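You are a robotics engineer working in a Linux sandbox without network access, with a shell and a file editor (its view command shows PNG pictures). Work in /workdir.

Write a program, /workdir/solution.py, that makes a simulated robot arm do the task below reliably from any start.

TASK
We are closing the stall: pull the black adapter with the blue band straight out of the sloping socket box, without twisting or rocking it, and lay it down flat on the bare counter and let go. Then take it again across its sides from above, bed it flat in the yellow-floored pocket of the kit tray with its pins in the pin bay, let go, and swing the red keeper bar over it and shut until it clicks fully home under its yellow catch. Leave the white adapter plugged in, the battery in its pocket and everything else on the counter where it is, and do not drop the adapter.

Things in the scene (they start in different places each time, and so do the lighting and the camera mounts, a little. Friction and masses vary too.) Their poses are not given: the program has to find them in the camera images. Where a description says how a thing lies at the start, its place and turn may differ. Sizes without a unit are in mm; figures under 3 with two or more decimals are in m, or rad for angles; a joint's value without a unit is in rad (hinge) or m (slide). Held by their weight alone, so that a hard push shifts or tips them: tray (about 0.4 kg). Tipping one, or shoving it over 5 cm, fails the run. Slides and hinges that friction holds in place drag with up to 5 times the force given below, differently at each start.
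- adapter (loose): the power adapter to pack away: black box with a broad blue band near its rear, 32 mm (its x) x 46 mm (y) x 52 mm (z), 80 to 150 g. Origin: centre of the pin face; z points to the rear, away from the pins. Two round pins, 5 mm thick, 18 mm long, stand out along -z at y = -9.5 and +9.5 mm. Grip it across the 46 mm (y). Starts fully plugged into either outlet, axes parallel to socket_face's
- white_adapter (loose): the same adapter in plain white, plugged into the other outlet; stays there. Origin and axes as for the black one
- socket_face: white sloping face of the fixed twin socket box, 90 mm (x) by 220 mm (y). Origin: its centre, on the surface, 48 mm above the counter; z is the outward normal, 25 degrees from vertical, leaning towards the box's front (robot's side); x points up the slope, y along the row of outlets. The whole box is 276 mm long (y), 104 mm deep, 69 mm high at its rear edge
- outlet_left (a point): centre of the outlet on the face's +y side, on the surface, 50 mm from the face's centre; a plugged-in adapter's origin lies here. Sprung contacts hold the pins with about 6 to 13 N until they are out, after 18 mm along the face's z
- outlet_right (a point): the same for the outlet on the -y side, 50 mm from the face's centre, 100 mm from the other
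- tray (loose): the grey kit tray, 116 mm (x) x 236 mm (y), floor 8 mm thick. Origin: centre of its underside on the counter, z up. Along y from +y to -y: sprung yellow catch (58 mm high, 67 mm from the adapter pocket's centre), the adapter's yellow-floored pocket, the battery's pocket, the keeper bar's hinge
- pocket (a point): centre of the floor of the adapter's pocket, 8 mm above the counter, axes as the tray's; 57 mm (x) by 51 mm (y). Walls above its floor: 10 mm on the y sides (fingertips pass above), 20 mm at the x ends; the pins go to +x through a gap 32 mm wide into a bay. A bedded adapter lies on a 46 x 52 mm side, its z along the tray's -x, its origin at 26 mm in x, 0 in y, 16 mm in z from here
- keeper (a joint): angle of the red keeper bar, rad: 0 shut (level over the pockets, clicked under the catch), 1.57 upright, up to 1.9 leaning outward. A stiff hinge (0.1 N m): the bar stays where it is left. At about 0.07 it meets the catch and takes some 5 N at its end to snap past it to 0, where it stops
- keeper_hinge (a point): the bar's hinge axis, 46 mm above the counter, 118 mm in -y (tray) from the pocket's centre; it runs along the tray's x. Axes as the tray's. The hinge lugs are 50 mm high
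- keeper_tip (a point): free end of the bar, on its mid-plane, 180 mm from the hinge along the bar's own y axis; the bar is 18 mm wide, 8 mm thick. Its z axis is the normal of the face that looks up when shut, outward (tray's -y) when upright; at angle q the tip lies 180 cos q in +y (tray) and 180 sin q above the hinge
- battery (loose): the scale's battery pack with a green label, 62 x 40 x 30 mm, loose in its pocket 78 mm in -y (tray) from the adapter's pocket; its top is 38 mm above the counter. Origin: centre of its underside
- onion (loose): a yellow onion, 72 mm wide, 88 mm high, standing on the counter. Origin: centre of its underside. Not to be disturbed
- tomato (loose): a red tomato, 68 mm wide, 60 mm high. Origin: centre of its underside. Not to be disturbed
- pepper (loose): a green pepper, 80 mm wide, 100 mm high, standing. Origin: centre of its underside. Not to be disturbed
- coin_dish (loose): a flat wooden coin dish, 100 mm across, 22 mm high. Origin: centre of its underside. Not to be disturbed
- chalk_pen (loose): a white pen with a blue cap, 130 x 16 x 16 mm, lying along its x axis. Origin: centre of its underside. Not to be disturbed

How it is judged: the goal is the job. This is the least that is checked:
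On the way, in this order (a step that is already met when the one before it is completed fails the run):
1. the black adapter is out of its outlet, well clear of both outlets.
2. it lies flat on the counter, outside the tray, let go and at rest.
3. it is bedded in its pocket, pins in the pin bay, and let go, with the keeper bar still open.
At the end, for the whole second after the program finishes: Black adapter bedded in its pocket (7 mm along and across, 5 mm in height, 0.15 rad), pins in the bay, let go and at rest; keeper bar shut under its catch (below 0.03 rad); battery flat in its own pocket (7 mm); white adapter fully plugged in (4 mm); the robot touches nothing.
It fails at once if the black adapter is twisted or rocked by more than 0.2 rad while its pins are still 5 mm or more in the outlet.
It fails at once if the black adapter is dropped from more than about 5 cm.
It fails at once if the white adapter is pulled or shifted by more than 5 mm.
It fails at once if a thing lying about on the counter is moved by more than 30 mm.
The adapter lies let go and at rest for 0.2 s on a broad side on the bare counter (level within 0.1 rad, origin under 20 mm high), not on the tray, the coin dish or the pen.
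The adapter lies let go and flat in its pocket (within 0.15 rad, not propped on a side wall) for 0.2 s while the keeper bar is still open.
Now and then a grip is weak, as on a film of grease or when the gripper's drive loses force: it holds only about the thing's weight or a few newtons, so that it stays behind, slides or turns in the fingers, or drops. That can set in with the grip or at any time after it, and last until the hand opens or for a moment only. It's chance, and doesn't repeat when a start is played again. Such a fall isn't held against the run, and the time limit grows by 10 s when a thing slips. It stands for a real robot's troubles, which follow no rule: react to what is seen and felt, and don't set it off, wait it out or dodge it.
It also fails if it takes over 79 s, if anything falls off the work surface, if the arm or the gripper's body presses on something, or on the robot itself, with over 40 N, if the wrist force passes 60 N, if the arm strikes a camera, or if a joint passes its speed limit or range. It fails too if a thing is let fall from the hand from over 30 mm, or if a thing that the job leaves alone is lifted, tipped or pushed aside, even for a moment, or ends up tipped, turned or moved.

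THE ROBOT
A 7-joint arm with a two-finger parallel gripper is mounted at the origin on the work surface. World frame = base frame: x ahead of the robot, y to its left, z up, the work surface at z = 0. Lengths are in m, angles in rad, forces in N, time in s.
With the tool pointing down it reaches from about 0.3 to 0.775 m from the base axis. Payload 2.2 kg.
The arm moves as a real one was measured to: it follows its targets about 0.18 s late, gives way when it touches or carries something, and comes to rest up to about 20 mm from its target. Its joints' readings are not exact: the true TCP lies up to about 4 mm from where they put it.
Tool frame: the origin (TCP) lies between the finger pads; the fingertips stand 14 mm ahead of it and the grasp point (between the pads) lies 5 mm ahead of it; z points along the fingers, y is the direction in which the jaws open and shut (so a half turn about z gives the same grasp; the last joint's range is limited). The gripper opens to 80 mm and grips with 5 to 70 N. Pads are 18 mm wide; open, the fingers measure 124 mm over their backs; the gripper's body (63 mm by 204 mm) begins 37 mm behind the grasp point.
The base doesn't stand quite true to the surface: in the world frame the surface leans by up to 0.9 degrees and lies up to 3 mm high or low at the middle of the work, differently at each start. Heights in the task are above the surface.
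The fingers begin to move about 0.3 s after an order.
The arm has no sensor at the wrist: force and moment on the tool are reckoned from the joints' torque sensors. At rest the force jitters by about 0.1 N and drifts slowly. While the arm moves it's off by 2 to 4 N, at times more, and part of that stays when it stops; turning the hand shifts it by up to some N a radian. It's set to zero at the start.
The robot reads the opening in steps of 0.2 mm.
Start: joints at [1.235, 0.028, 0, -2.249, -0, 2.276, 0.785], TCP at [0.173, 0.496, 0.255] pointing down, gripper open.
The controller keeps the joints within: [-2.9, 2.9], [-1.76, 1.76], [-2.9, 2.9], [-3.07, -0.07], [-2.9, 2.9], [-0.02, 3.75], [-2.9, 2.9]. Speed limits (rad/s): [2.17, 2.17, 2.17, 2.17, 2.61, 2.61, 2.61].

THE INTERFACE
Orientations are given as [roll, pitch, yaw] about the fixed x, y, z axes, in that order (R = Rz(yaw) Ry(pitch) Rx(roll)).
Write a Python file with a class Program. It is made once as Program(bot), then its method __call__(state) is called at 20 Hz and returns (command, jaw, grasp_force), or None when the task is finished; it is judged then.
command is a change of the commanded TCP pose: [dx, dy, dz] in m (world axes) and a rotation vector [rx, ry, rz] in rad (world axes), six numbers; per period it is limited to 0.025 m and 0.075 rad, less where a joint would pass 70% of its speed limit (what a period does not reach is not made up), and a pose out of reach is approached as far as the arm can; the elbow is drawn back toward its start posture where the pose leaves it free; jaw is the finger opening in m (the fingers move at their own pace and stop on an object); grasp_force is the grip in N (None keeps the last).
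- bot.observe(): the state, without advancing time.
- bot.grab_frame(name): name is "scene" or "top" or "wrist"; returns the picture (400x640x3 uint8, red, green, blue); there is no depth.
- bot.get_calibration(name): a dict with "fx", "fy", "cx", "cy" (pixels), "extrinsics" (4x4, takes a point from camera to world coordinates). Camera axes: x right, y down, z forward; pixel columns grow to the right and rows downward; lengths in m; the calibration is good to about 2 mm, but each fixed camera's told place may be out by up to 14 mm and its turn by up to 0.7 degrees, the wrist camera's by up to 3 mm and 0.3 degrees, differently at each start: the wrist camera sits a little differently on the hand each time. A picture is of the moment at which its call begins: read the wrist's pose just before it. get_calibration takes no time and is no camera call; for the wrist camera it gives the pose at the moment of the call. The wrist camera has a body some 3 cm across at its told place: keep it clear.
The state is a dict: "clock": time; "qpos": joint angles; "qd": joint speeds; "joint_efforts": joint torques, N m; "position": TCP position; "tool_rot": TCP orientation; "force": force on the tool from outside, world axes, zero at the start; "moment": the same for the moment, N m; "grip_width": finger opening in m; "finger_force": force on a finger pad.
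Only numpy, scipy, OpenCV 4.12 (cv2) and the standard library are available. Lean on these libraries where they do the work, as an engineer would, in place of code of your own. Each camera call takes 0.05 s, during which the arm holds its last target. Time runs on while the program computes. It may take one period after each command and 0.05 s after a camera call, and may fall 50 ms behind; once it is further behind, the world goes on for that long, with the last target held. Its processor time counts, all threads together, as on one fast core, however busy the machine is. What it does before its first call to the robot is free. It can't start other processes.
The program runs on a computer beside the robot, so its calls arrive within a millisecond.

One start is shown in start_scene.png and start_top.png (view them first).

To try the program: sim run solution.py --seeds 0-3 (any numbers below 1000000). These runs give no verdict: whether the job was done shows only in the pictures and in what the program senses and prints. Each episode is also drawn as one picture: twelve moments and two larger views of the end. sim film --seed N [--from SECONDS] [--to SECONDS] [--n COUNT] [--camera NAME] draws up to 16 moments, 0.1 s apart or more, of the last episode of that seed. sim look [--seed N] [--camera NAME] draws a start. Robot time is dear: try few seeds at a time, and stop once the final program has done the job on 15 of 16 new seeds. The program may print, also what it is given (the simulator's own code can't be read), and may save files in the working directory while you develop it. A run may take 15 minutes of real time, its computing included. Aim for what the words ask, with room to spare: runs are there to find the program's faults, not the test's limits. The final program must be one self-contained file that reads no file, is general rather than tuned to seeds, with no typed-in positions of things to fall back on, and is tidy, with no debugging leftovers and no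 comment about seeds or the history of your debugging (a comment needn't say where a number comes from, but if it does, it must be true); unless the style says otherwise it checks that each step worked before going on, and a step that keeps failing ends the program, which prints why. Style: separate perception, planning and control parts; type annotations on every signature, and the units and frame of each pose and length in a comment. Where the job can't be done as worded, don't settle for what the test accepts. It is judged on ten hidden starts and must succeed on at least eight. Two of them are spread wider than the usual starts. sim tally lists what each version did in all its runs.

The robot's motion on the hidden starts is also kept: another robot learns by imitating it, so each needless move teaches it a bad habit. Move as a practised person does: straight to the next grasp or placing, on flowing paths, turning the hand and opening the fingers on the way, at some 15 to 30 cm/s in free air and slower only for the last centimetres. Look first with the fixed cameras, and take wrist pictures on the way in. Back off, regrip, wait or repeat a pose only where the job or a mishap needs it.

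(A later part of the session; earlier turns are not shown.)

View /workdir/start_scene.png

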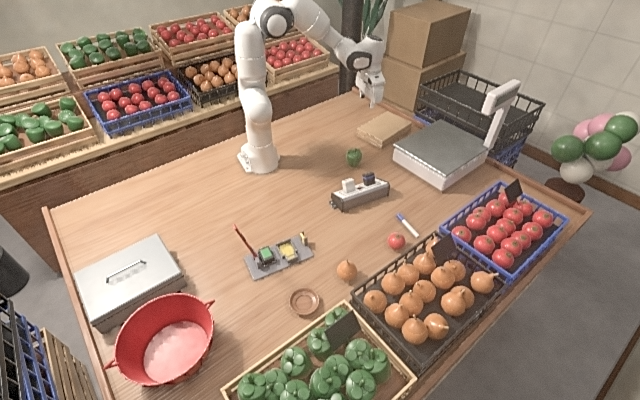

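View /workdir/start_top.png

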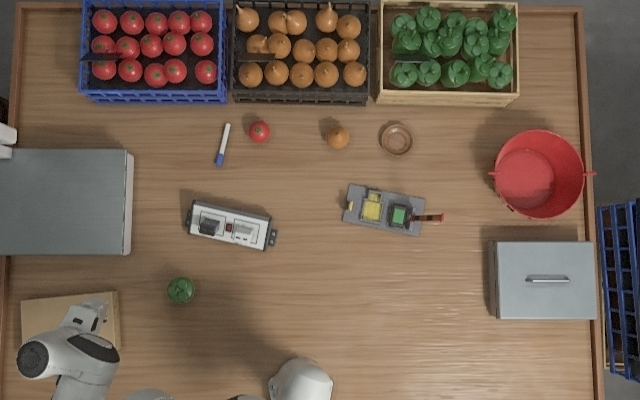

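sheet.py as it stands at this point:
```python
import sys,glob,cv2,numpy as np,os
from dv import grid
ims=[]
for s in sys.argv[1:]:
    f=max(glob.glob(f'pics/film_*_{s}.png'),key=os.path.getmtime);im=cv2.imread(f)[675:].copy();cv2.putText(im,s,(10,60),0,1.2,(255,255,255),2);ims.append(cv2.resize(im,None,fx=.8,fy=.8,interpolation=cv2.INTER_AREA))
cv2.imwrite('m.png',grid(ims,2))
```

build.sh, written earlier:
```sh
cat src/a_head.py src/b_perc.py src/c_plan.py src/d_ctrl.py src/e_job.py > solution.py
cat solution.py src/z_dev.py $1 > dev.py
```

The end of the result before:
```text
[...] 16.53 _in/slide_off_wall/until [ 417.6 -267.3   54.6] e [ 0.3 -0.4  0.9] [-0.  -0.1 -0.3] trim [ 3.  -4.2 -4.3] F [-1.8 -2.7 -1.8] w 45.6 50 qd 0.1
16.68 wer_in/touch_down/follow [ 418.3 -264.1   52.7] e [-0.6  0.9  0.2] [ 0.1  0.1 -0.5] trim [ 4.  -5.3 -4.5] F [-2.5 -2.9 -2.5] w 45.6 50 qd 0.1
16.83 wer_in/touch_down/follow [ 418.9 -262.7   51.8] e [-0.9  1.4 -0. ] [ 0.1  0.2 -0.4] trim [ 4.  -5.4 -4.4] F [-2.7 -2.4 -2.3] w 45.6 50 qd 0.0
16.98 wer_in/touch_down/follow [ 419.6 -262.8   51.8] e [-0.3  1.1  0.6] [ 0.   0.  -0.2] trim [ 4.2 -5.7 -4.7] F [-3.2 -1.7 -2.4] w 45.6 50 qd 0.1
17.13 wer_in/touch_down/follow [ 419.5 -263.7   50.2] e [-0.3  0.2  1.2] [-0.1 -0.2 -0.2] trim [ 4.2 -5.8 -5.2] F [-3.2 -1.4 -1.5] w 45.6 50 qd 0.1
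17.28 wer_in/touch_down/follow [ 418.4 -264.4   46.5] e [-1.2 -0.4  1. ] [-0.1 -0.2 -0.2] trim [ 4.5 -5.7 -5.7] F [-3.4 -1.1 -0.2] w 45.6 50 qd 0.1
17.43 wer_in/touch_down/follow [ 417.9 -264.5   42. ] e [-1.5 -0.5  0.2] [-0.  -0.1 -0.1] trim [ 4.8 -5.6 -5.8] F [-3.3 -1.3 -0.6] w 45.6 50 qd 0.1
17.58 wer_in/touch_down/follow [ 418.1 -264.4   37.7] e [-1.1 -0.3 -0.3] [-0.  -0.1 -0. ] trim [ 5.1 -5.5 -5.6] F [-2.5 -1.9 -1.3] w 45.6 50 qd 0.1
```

```bash
cd /workdir && sh build.sh; awk 'length>120' solution.py; md5sum solution.py; grep -n "parallax\|_OFF\|_LOG" solution.py; sim run solution.py --seeds 116-119 2>&1 | grep -v drawn; python3 sheet.py 116 117 118 119
```

View /workdir/m.png

```text
3d5db687cd12768e7171847044b1c8d6  solution.py
seed 116: ran (25.16 s, 0.36 s of it while the program computed)
  peaks (forces smoothed over 0.04 s; joint_speed as a share of its limit): {'wrist_N': 26.97, 'joint_speed': 0.64}
  printed:
    Done: the adapter is packed and the keeper bar is shut.
seed 117: ran (26.1 s, 0.35 s of it while the program computed)
  peaks (forces smoothed over 0.04 s; joint_speed as a share of its limit): {'wrist_N': 28.31, 'joint_speed': 0.65}
  printed:
    Done: the adapter is packed and the keeper bar is shut.
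seed 118: ran (27.42 s, 0.42 s of it while the program computed)
  peaks (forces smoothed over 0.04 s; joint_speed as a share of its limit): {'wrist_N': 11.4, 'joint_speed': 0.57}
  printed:
    24.8 s: the fingers have lost the keeper bar
    Done: the adapter is packed and the keeper bar is shut.
seed 119: ran (25.26 s, 0.41 s of it while the program computed)
  peaks (forces smoothed over 0.04 s; joint_speed as a share of its limit): {'wrist_N': 23.08, 'joint_speed': 0.61}
  printed:
    Done: the adapter is packed and the keeper bar is shut.
4 run
```

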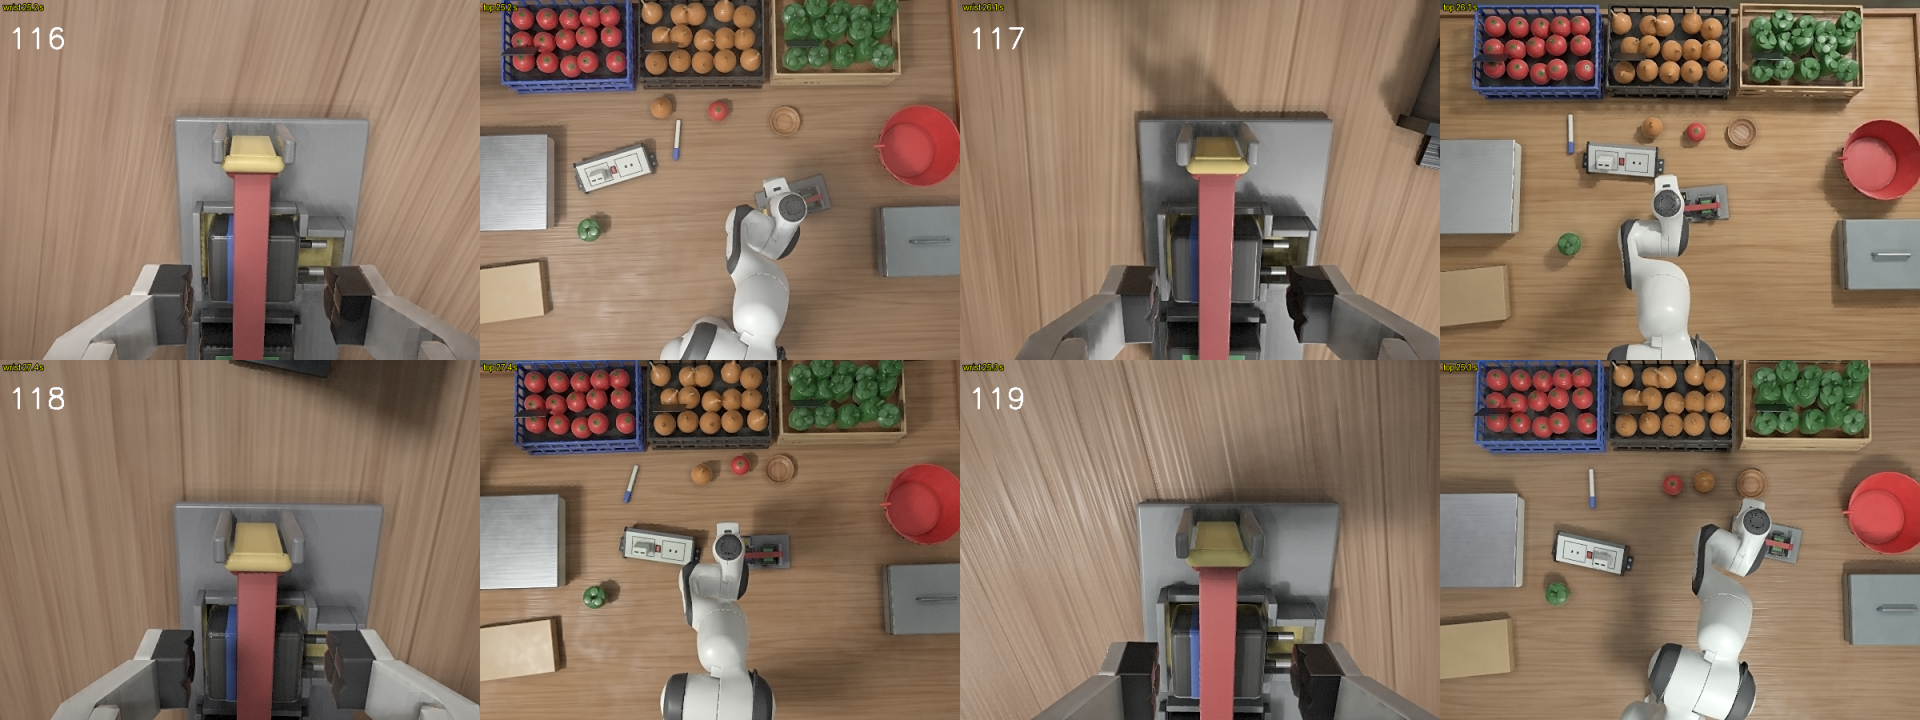

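```bash
cd /workdir && sim film --seed 118 --from 22.9 --to 27.4 --n 16 --camera wrist; sim film --seed 118 --from 27.3 --to 27.4 --n 1 --camera scene; sim film --seed 119 --from 25.1 --to 25.2 --n 1 --camera scene
```

```text
picture: /workdir/pics/part_6_118.png
picture: /workdir/pics/part_7_118.png
picture: /workdir/pics/part_8_119.png
```

View /workdir/pics/part_6_118.png

View /workdir/pics/film_77_118.png

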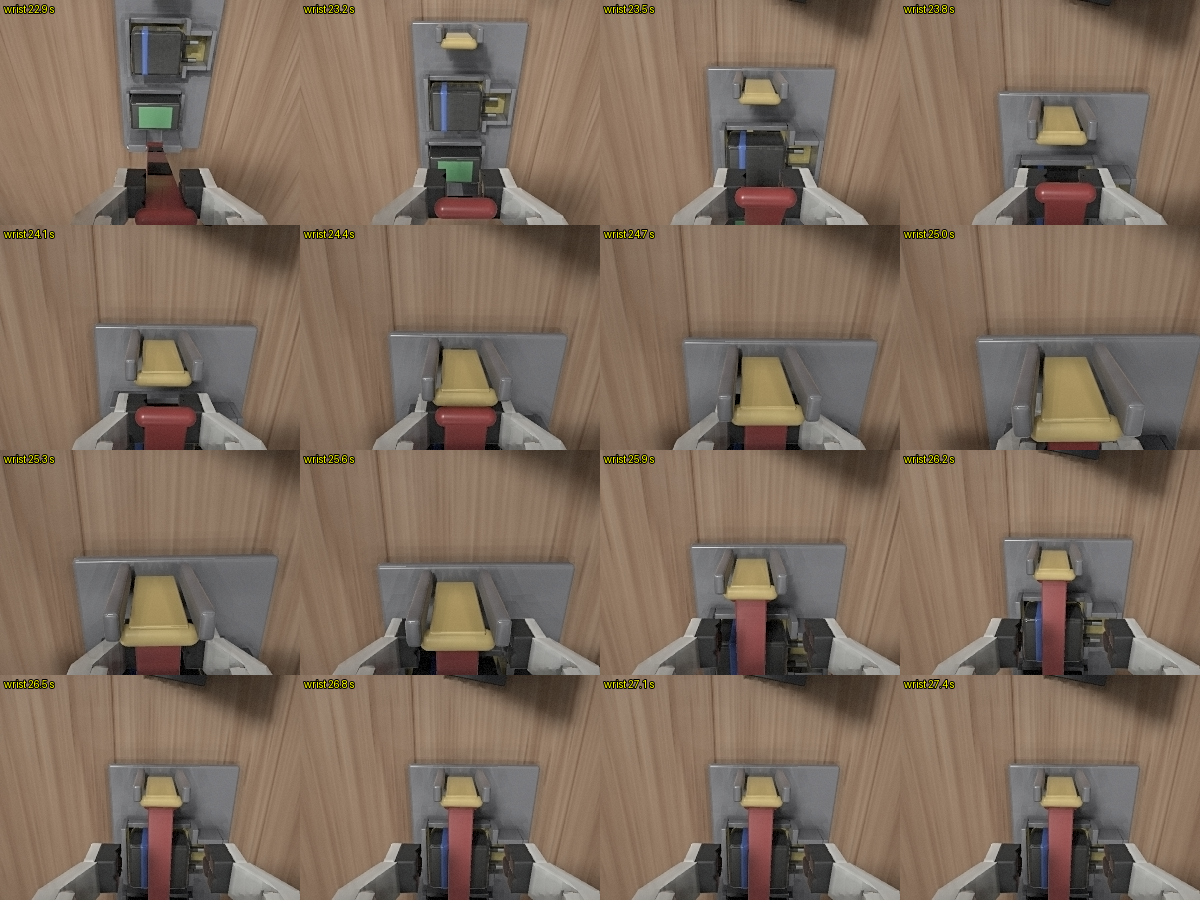

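```text
The path /workdir/pics/film_77_118.png does not exist. Please provide a valid path.
```

```bash
cd /workdir && python3 -c "
import cv2,numpy as np
a=cv2.imread('pics/part_7_118.png');b=cv2.imread('pics/part_8_119.png');print(a.shape)
import glob,os
r=[]
for s in (118,119):
    f=max(glob.glob(f'pics/film_*_{s}.png'),key=os.path.getmtime);im=cv2.imread(f)[675:];r.append(cv2.resize(im[130:400,220:430],None,fx=3,fy=3,interpolation=cv2.INTER_CUBIC))
top=np.hstack(r);s=np.hstack([a,b]);s=cv2.resize(s,(top.shape[1],int(s.shape[0]*top.shape[1]/s.shape[1])))
cv2.imwrite('m.png',np.vstack([top,s]))"
```

View /workdir/m.png

```text
(450, 1200, 3)
```

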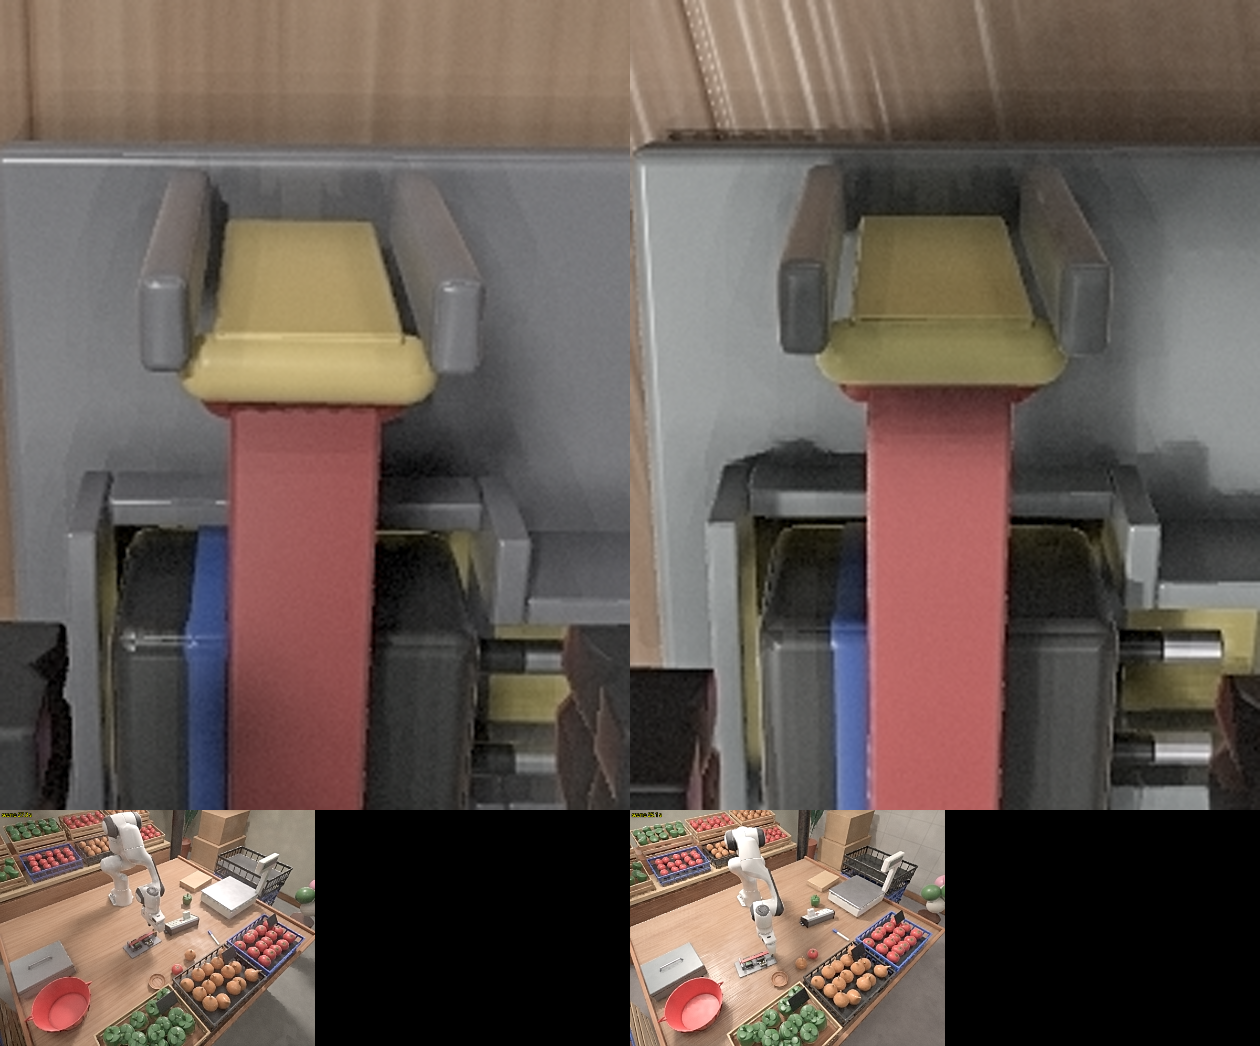

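```bash
cd /workdir && sim run solution.py --seeds 120-123 2>&1 | grep -v drawn; python3 sheet.py 120 121 122 123
```

View /workdir/m.png

```text
seed 120: ran (26.02 s, 0.42 s of it while the program computed)
  peaks (forces smoothed over 0.04 s; joint_speed as a share of its limit): {'wrist_N': 25.22, 'joint_speed': 0.62}
  printed:
    Done: the adapter is packed and the keeper bar is shut.
seed 121: ran (24.55 s, 0.3 s of it while the program computed)
  peaks (forces smoothed over 0.04 s; joint_speed as a share of its limit): {'wrist_N': 27.65, 'joint_speed': 0.64}
  printed:
    Done: the adapter is packed and the keeper bar is shut.
seed 122: ran (25.39 s, 0.24 s of it while the program computed)
  peaks (forces smoothed over 0.04 s; joint_speed as a share of its limit): {'wrist_N': 21.63, 'joint_speed': 0.61}
  printed:
    Done: the adapter is packed and the keeper bar is shut.
seed 123: ran (26.99 s, 0.34 s of it while the program computed)
  peaks (forces smoothed over 0.04 s; joint_speed as a share of its limit): {'wrist_N': 28.8, 'joint_speed': 0.65}
  printed:
    12.7 s: the grip has lost its force
    Done: the adapter is packed and the keeper bar is shut.
4 run
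```

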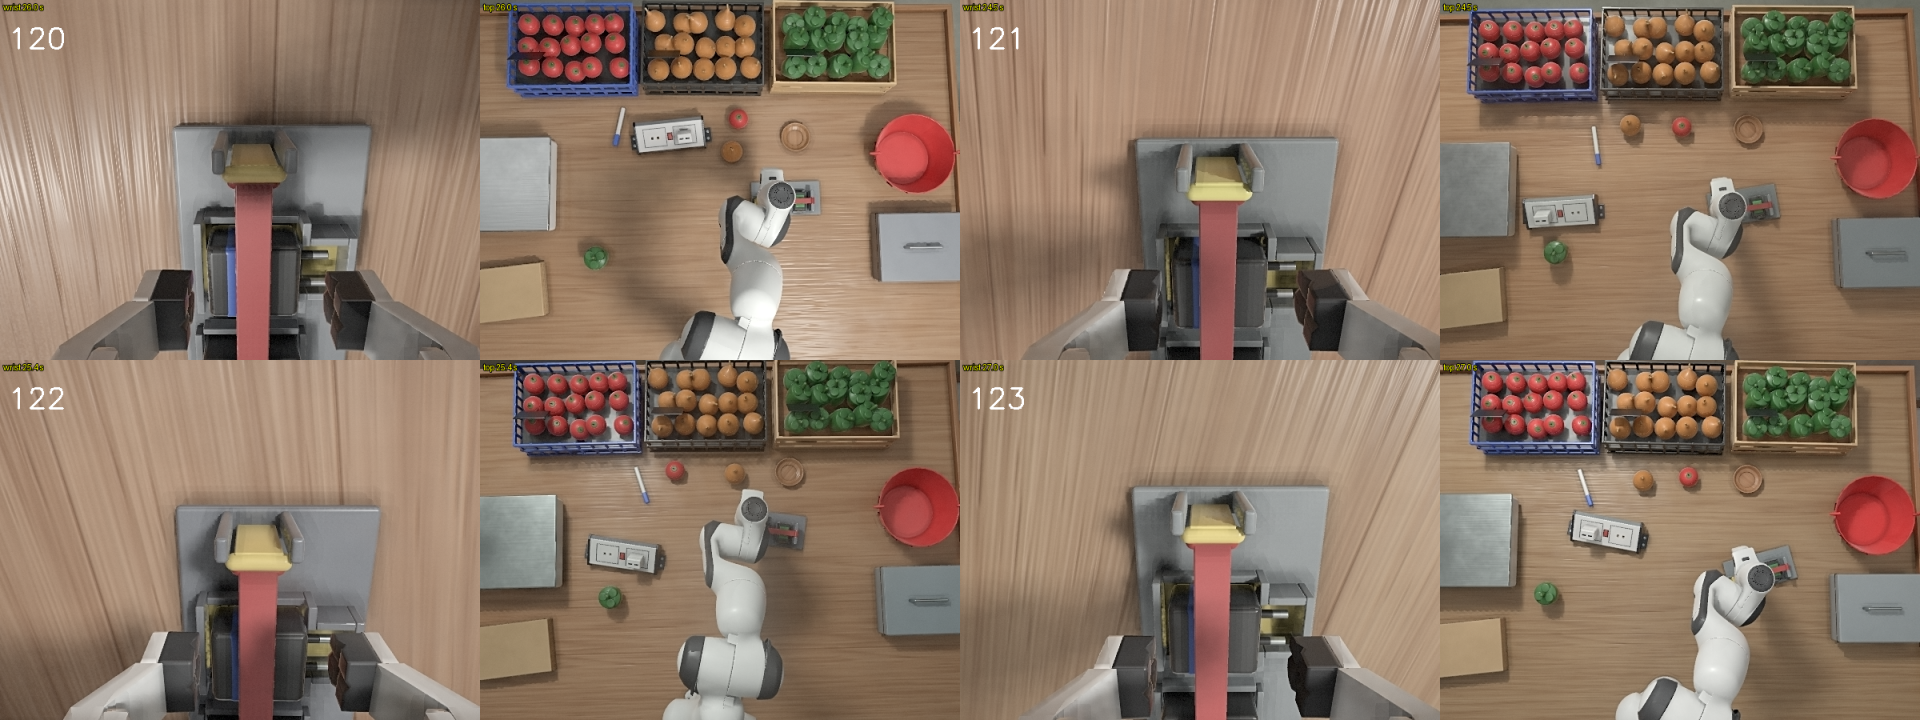

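```bash
cd /workdir && sim run solution.py --seeds 124-127 2>&1 | grep -v drawn; python3 sheet.py 124 125 126 127
```

View /workdir/m.png

```text
seed 124: ran (27.88 s, 0.33 s of it while the program computed)
  peaks (forces smoothed over 0.04 s; joint_speed as a share of its limit): {'wrist_N': 24.94, 'joint_speed': 0.65}
  printed:
    12.7 s: the grip has lost its force
    Done: the adapter is packed and the keeper bar is shut.
seed 125: ran (25.24 s, 0.34 s of it while the program computed)
  peaks (forces smoothed over 0.04 s; joint_speed as a share of its limit): {'wrist_N': 22.11, 'joint_speed': 0.62}
  printed:
    Done: the adapter is packed and the keeper bar is shut.
seed 126: ran (26.49 s, 0.34 s of it while the program computed)
  peaks (forces smoothed over 0.04 s; joint_speed as a share of its limit): {'wrist_N': 22.73, 'joint_speed': 0.6}
  printed:
    Done: the adapter is packed and the keeper bar is shut.
seed 127: ran (25.58 s, 0.33 s of it while the program computed)
  peaks (forces smoothed over 0.04 s; joint_speed as a share of its limit): {'wrist_N': 26.04, 'joint_speed': 0.65}
  printed:
    Done: the adapter is packed and the keeper bar is shut.
4 run
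```

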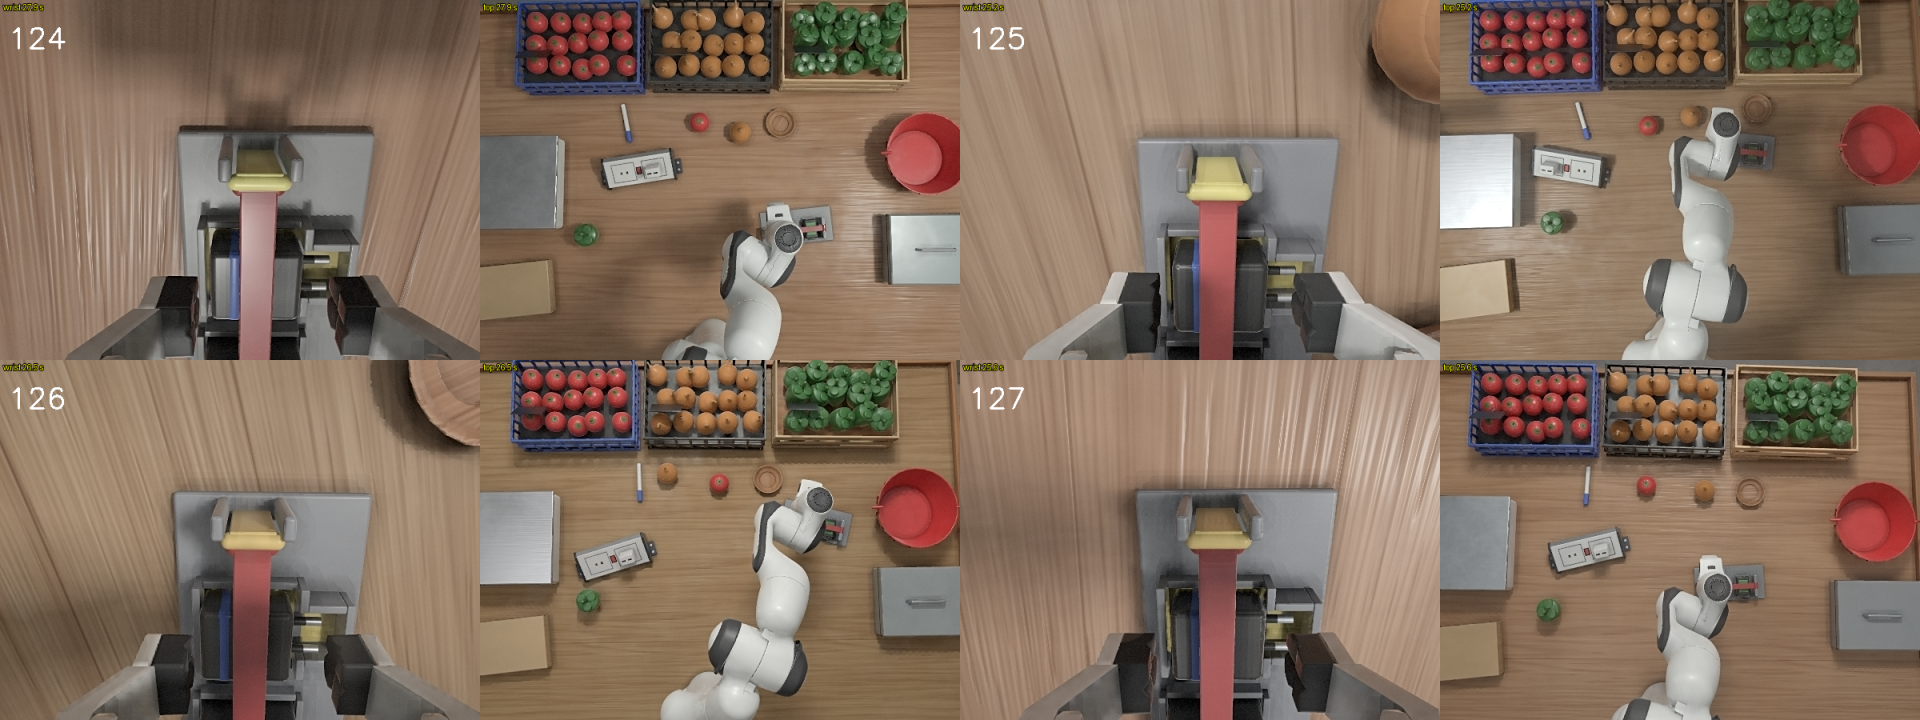

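```bash
cd /workdir && sim film --seed 124 --from 11.7 --to 14.7 --n 16 --camera wrist; sim tally | tail -30
```

View /workdir/pics/part_9_124.png

```text
picture: /workdir/pics/part_9_124.png
versions 1-21: 51 runs
version 22, dev.py: 1 runs, on seeds 27; peak wrist force 25 N, highest fall 2 mm, largest shift of a thing to be left alone 0 mm
version 23, dev.py: 2 runs, on seeds 28-29; peak wrist force 24 N, highest fall 0 mm, largest shift of a thing to be left alone 0 mm
version 24, dev.py: 3 runs, on seeds 9,29,114; peak wrist force 26 N, highest fall 1 mm, largest shift of a thing to be left alone 0 mm
version 25, dev.py: 1 runs, on seeds 27; peak wrist force 28 N, highest fall 0 mm, largest shift of a thing to be left alone 0 mm
version 26, solution.py: 12 runs, on seeds 104-115; peak wrist force 26 N, highest fall 1 mm, largest shift of a thing to be left alone 0 mm
version 27, dev.py: 1 runs, on seeds 106; peak wrist force 25 N, highest fall 0 mm, largest shift of a thing to be left alone 0 mm
version 28, dev.py: 1 runs, on seeds 106; peak wrist force 25 N, highest fall 0 mm, largest shift of a thing to be left alone 0 mm
version 29, dev.py: 1 runs, on seeds 114; peak wrist force 25 N, highest fall 0 mm, largest shift of a thing to be left alone 0 mm
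version 30, dev.py: 1 runs, on seeds 106; peak wrist force 24 N, highest fall 0 mm, largest shift of a thing to be left alone 0 mm
version 31, dev.py: 1 runs, on seeds 106; peak wrist force 24 N, highest fall 0 mm, largest shift of a thing to be left alone 0 mm
version 32, dev.py: 1 runs, on seeds 114; peak wrist force 26 N, highest fall 0 mm, largest shift of a thing to be left alone 0 mm
version 33, solution.py as it stands: 12 runs, on seeds 116-127; peak wrist force 29 N, highest fall 0 mm, largest shift of a thing to be left alone 0 mm
```

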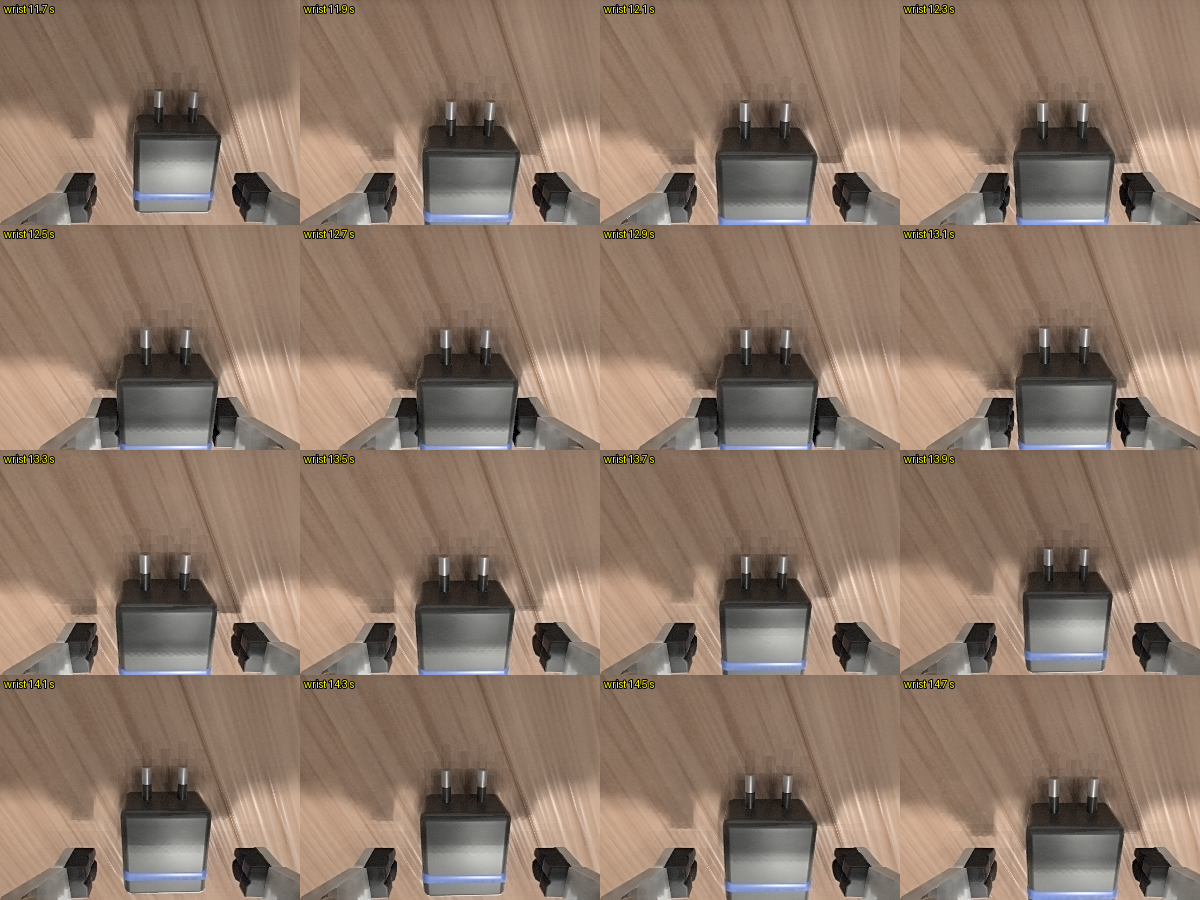

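```bash
cd /workdir && sim run solution.py --seeds 128-131 2>&1 | grep -v drawn; python3 sheet.py 128 129 130 131; sim tally | tail -1; md5sum solution.py
```

View /workdir/m.png

```text
seed 128: ran (25.65 s, 0.35 s of it while the program computed)
  peaks (forces smoothed over 0.04 s; joint_speed as a share of its limit): {'wrist_N': 23.66, 'joint_speed': 0.63}
  printed:
    Done: the adapter is packed and the keeper bar is shut.
seed 129: ran (38.48 s, 2.62 s of it while the program computed)
  peaks (forces smoothed over 0.04 s; joint_speed as a share of its limit): {'wrist_N': 27.1, 'joint_speed': 0.52}
  printed:
    4.7 s: the grip has lost its force
    6.8 s: the adapter slips through the fingers and stays plugged in
    7.6 s: the black adapter is not in its outlet
    30.2 s: the fingers have lost the keeper bar
    31.3 s: the keeper bar is not home
    Done: the adapter is packed and the keeper bar is shut.
seed 130: ran (25.33 s, 0.33 s of it while the program computed)
  peaks (forces smoothed over 0.04 s; joint_speed as a share of its limit): {'wrist_N': 24.71, 'joint_speed': 0.58}
  printed:
    Done: the adapter is packed and the keeper bar is shut.
seed 131: ran (24.58 s, 0.38 s of it while the program computed)
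  peaks (forces smoothed over 0.04 s; joint_speed as a share of its limit): {'wrist_N': 27.36, 'joint_speed': 0.65}
  printed:
    Done: the adapter is packed and the keeper bar is shut.
4 run
version 33, solution.py as it stands: 16 runs, on seeds 116-131; peak wrist force 29 N, highest fall 26 mm, largest shift of a thing to be left alone 0 mm
3d5db687cd12768e7171847044b1c8d6  solution.py
```

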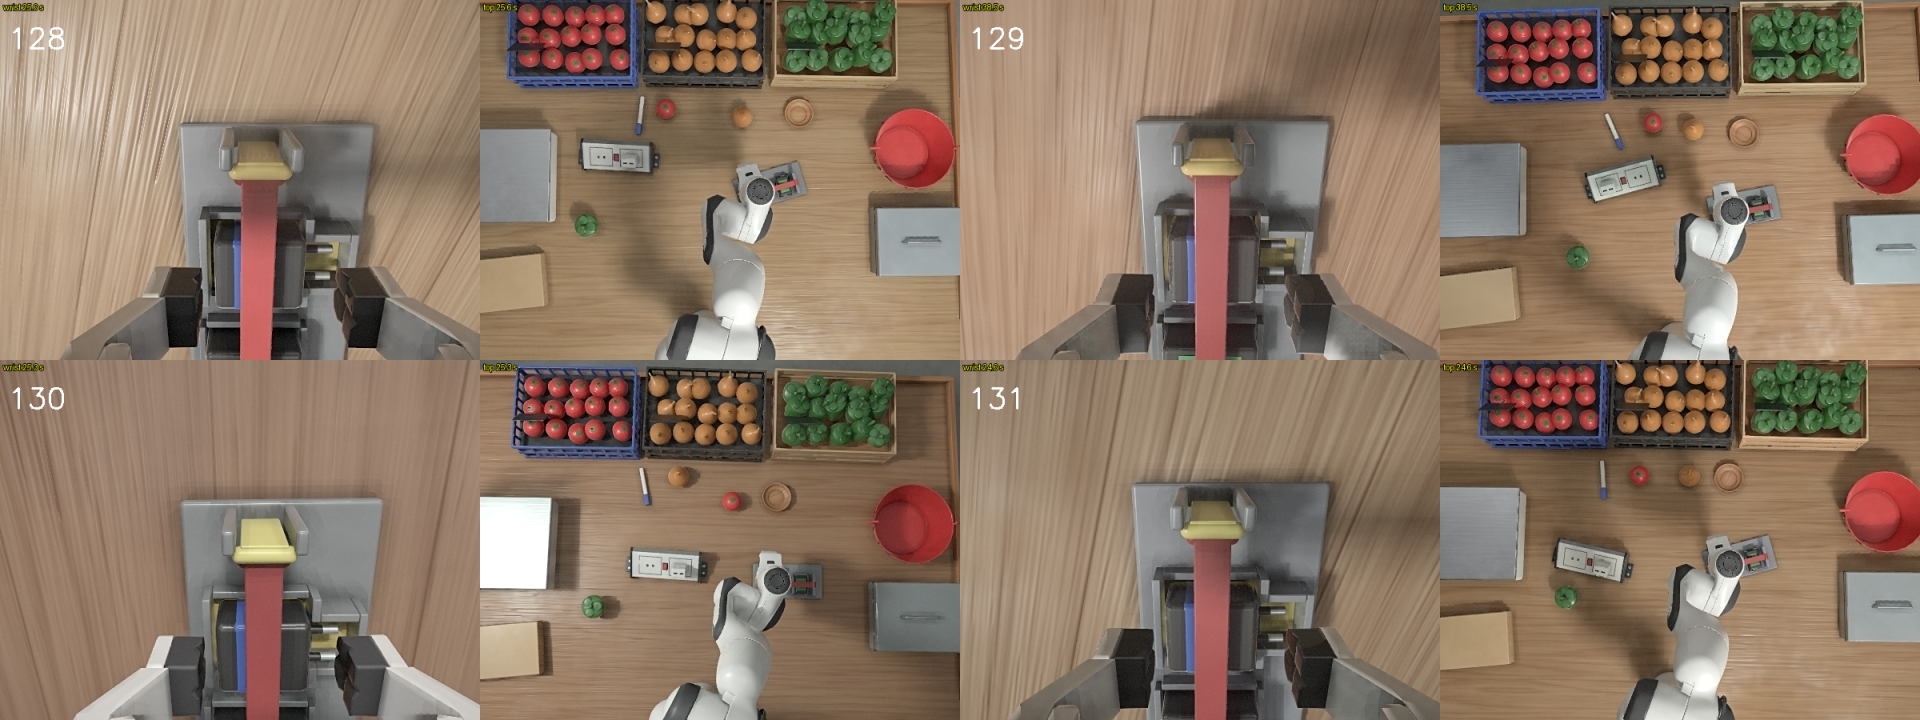

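```bash
cd /workdir && sim film --seed 129 --from 4.2 --to 8.7 --n 16 --camera wrist; sim film --seed 129 --from 6 --to 19 --n 16 --camera scene; sim film --seed 129 --from 8.7 --to 20.7 --n 16 --camera wrist
```

View /workdir/pics/part_10_129.png

View /workdir/pics/part_12_129.png

```text
picture: /workdir/pics/part_10_129.png
picture: /workdir/pics/part_11_129.png
picture: /workdir/pics/part_12_129.png
```

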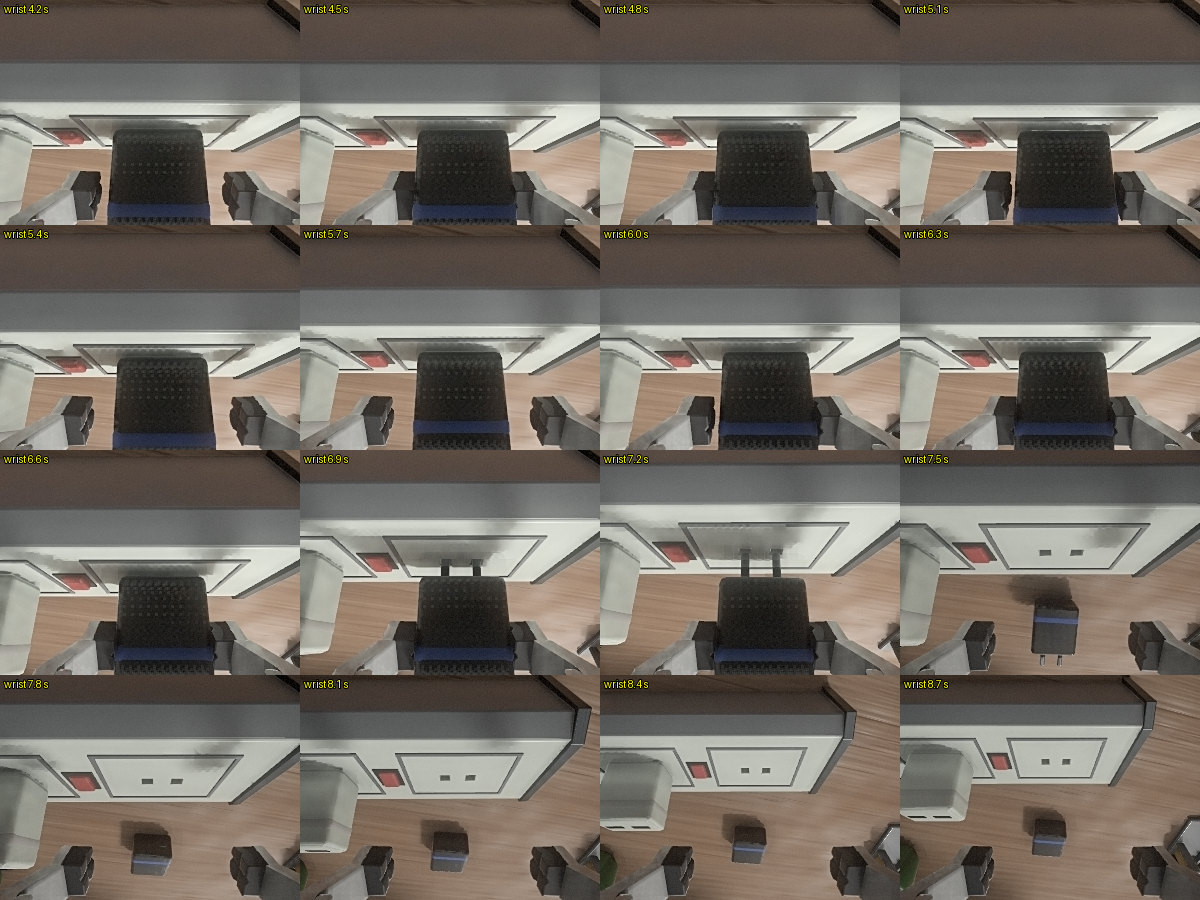

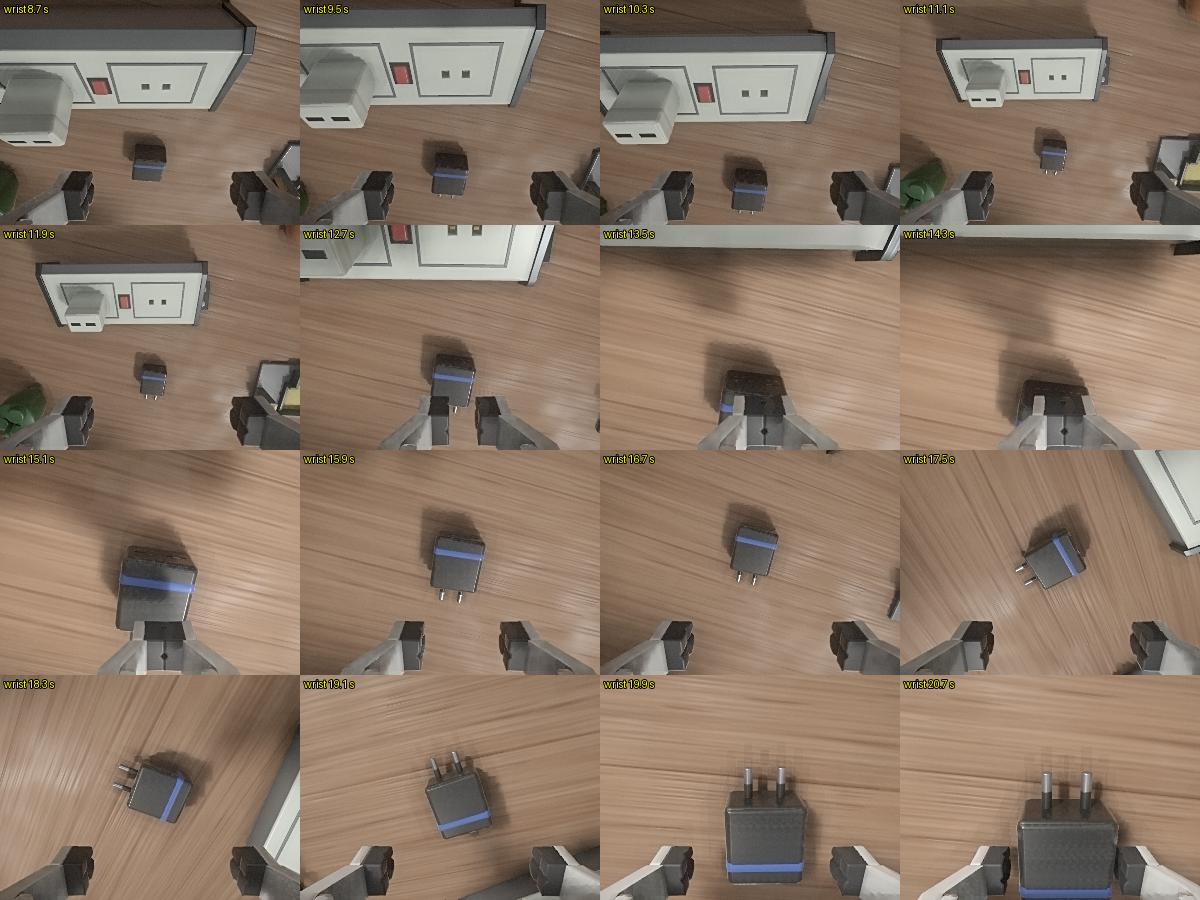

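```bash
cd /workdir && python3 - <<'E'
import ast,re
s=open('solution.py').read();t=ast.parse(s)
for n in ast.walk(t):
    if isinstance(n,ast.FunctionDef):
        if n.returns is None or any(a.annotation is None and a.arg!='self' for a in n.args.args): print('untyped',n.name)
        if not n.name.startswith('__') and len(re.findall(r'\b'+n.name+r'\b',s))<2: print('unused',n.name)
print([l for l in s.splitlines() if re.search(r'seed|debug|open\(|TODO',l,re.I)], max(map(len,s.splitlines())))
E
md5sum solution.py; sim tally | tail -1
```

```text
[] 120
3d5db687cd12768e7171847044b1c8d6  solution.py
version 33, solution.py as it stands: 16 runs, on seeds 116-131; peak wrist force 29 N, highest fall 26 mm, largest shift of a thing to be left alone 0 mm
```

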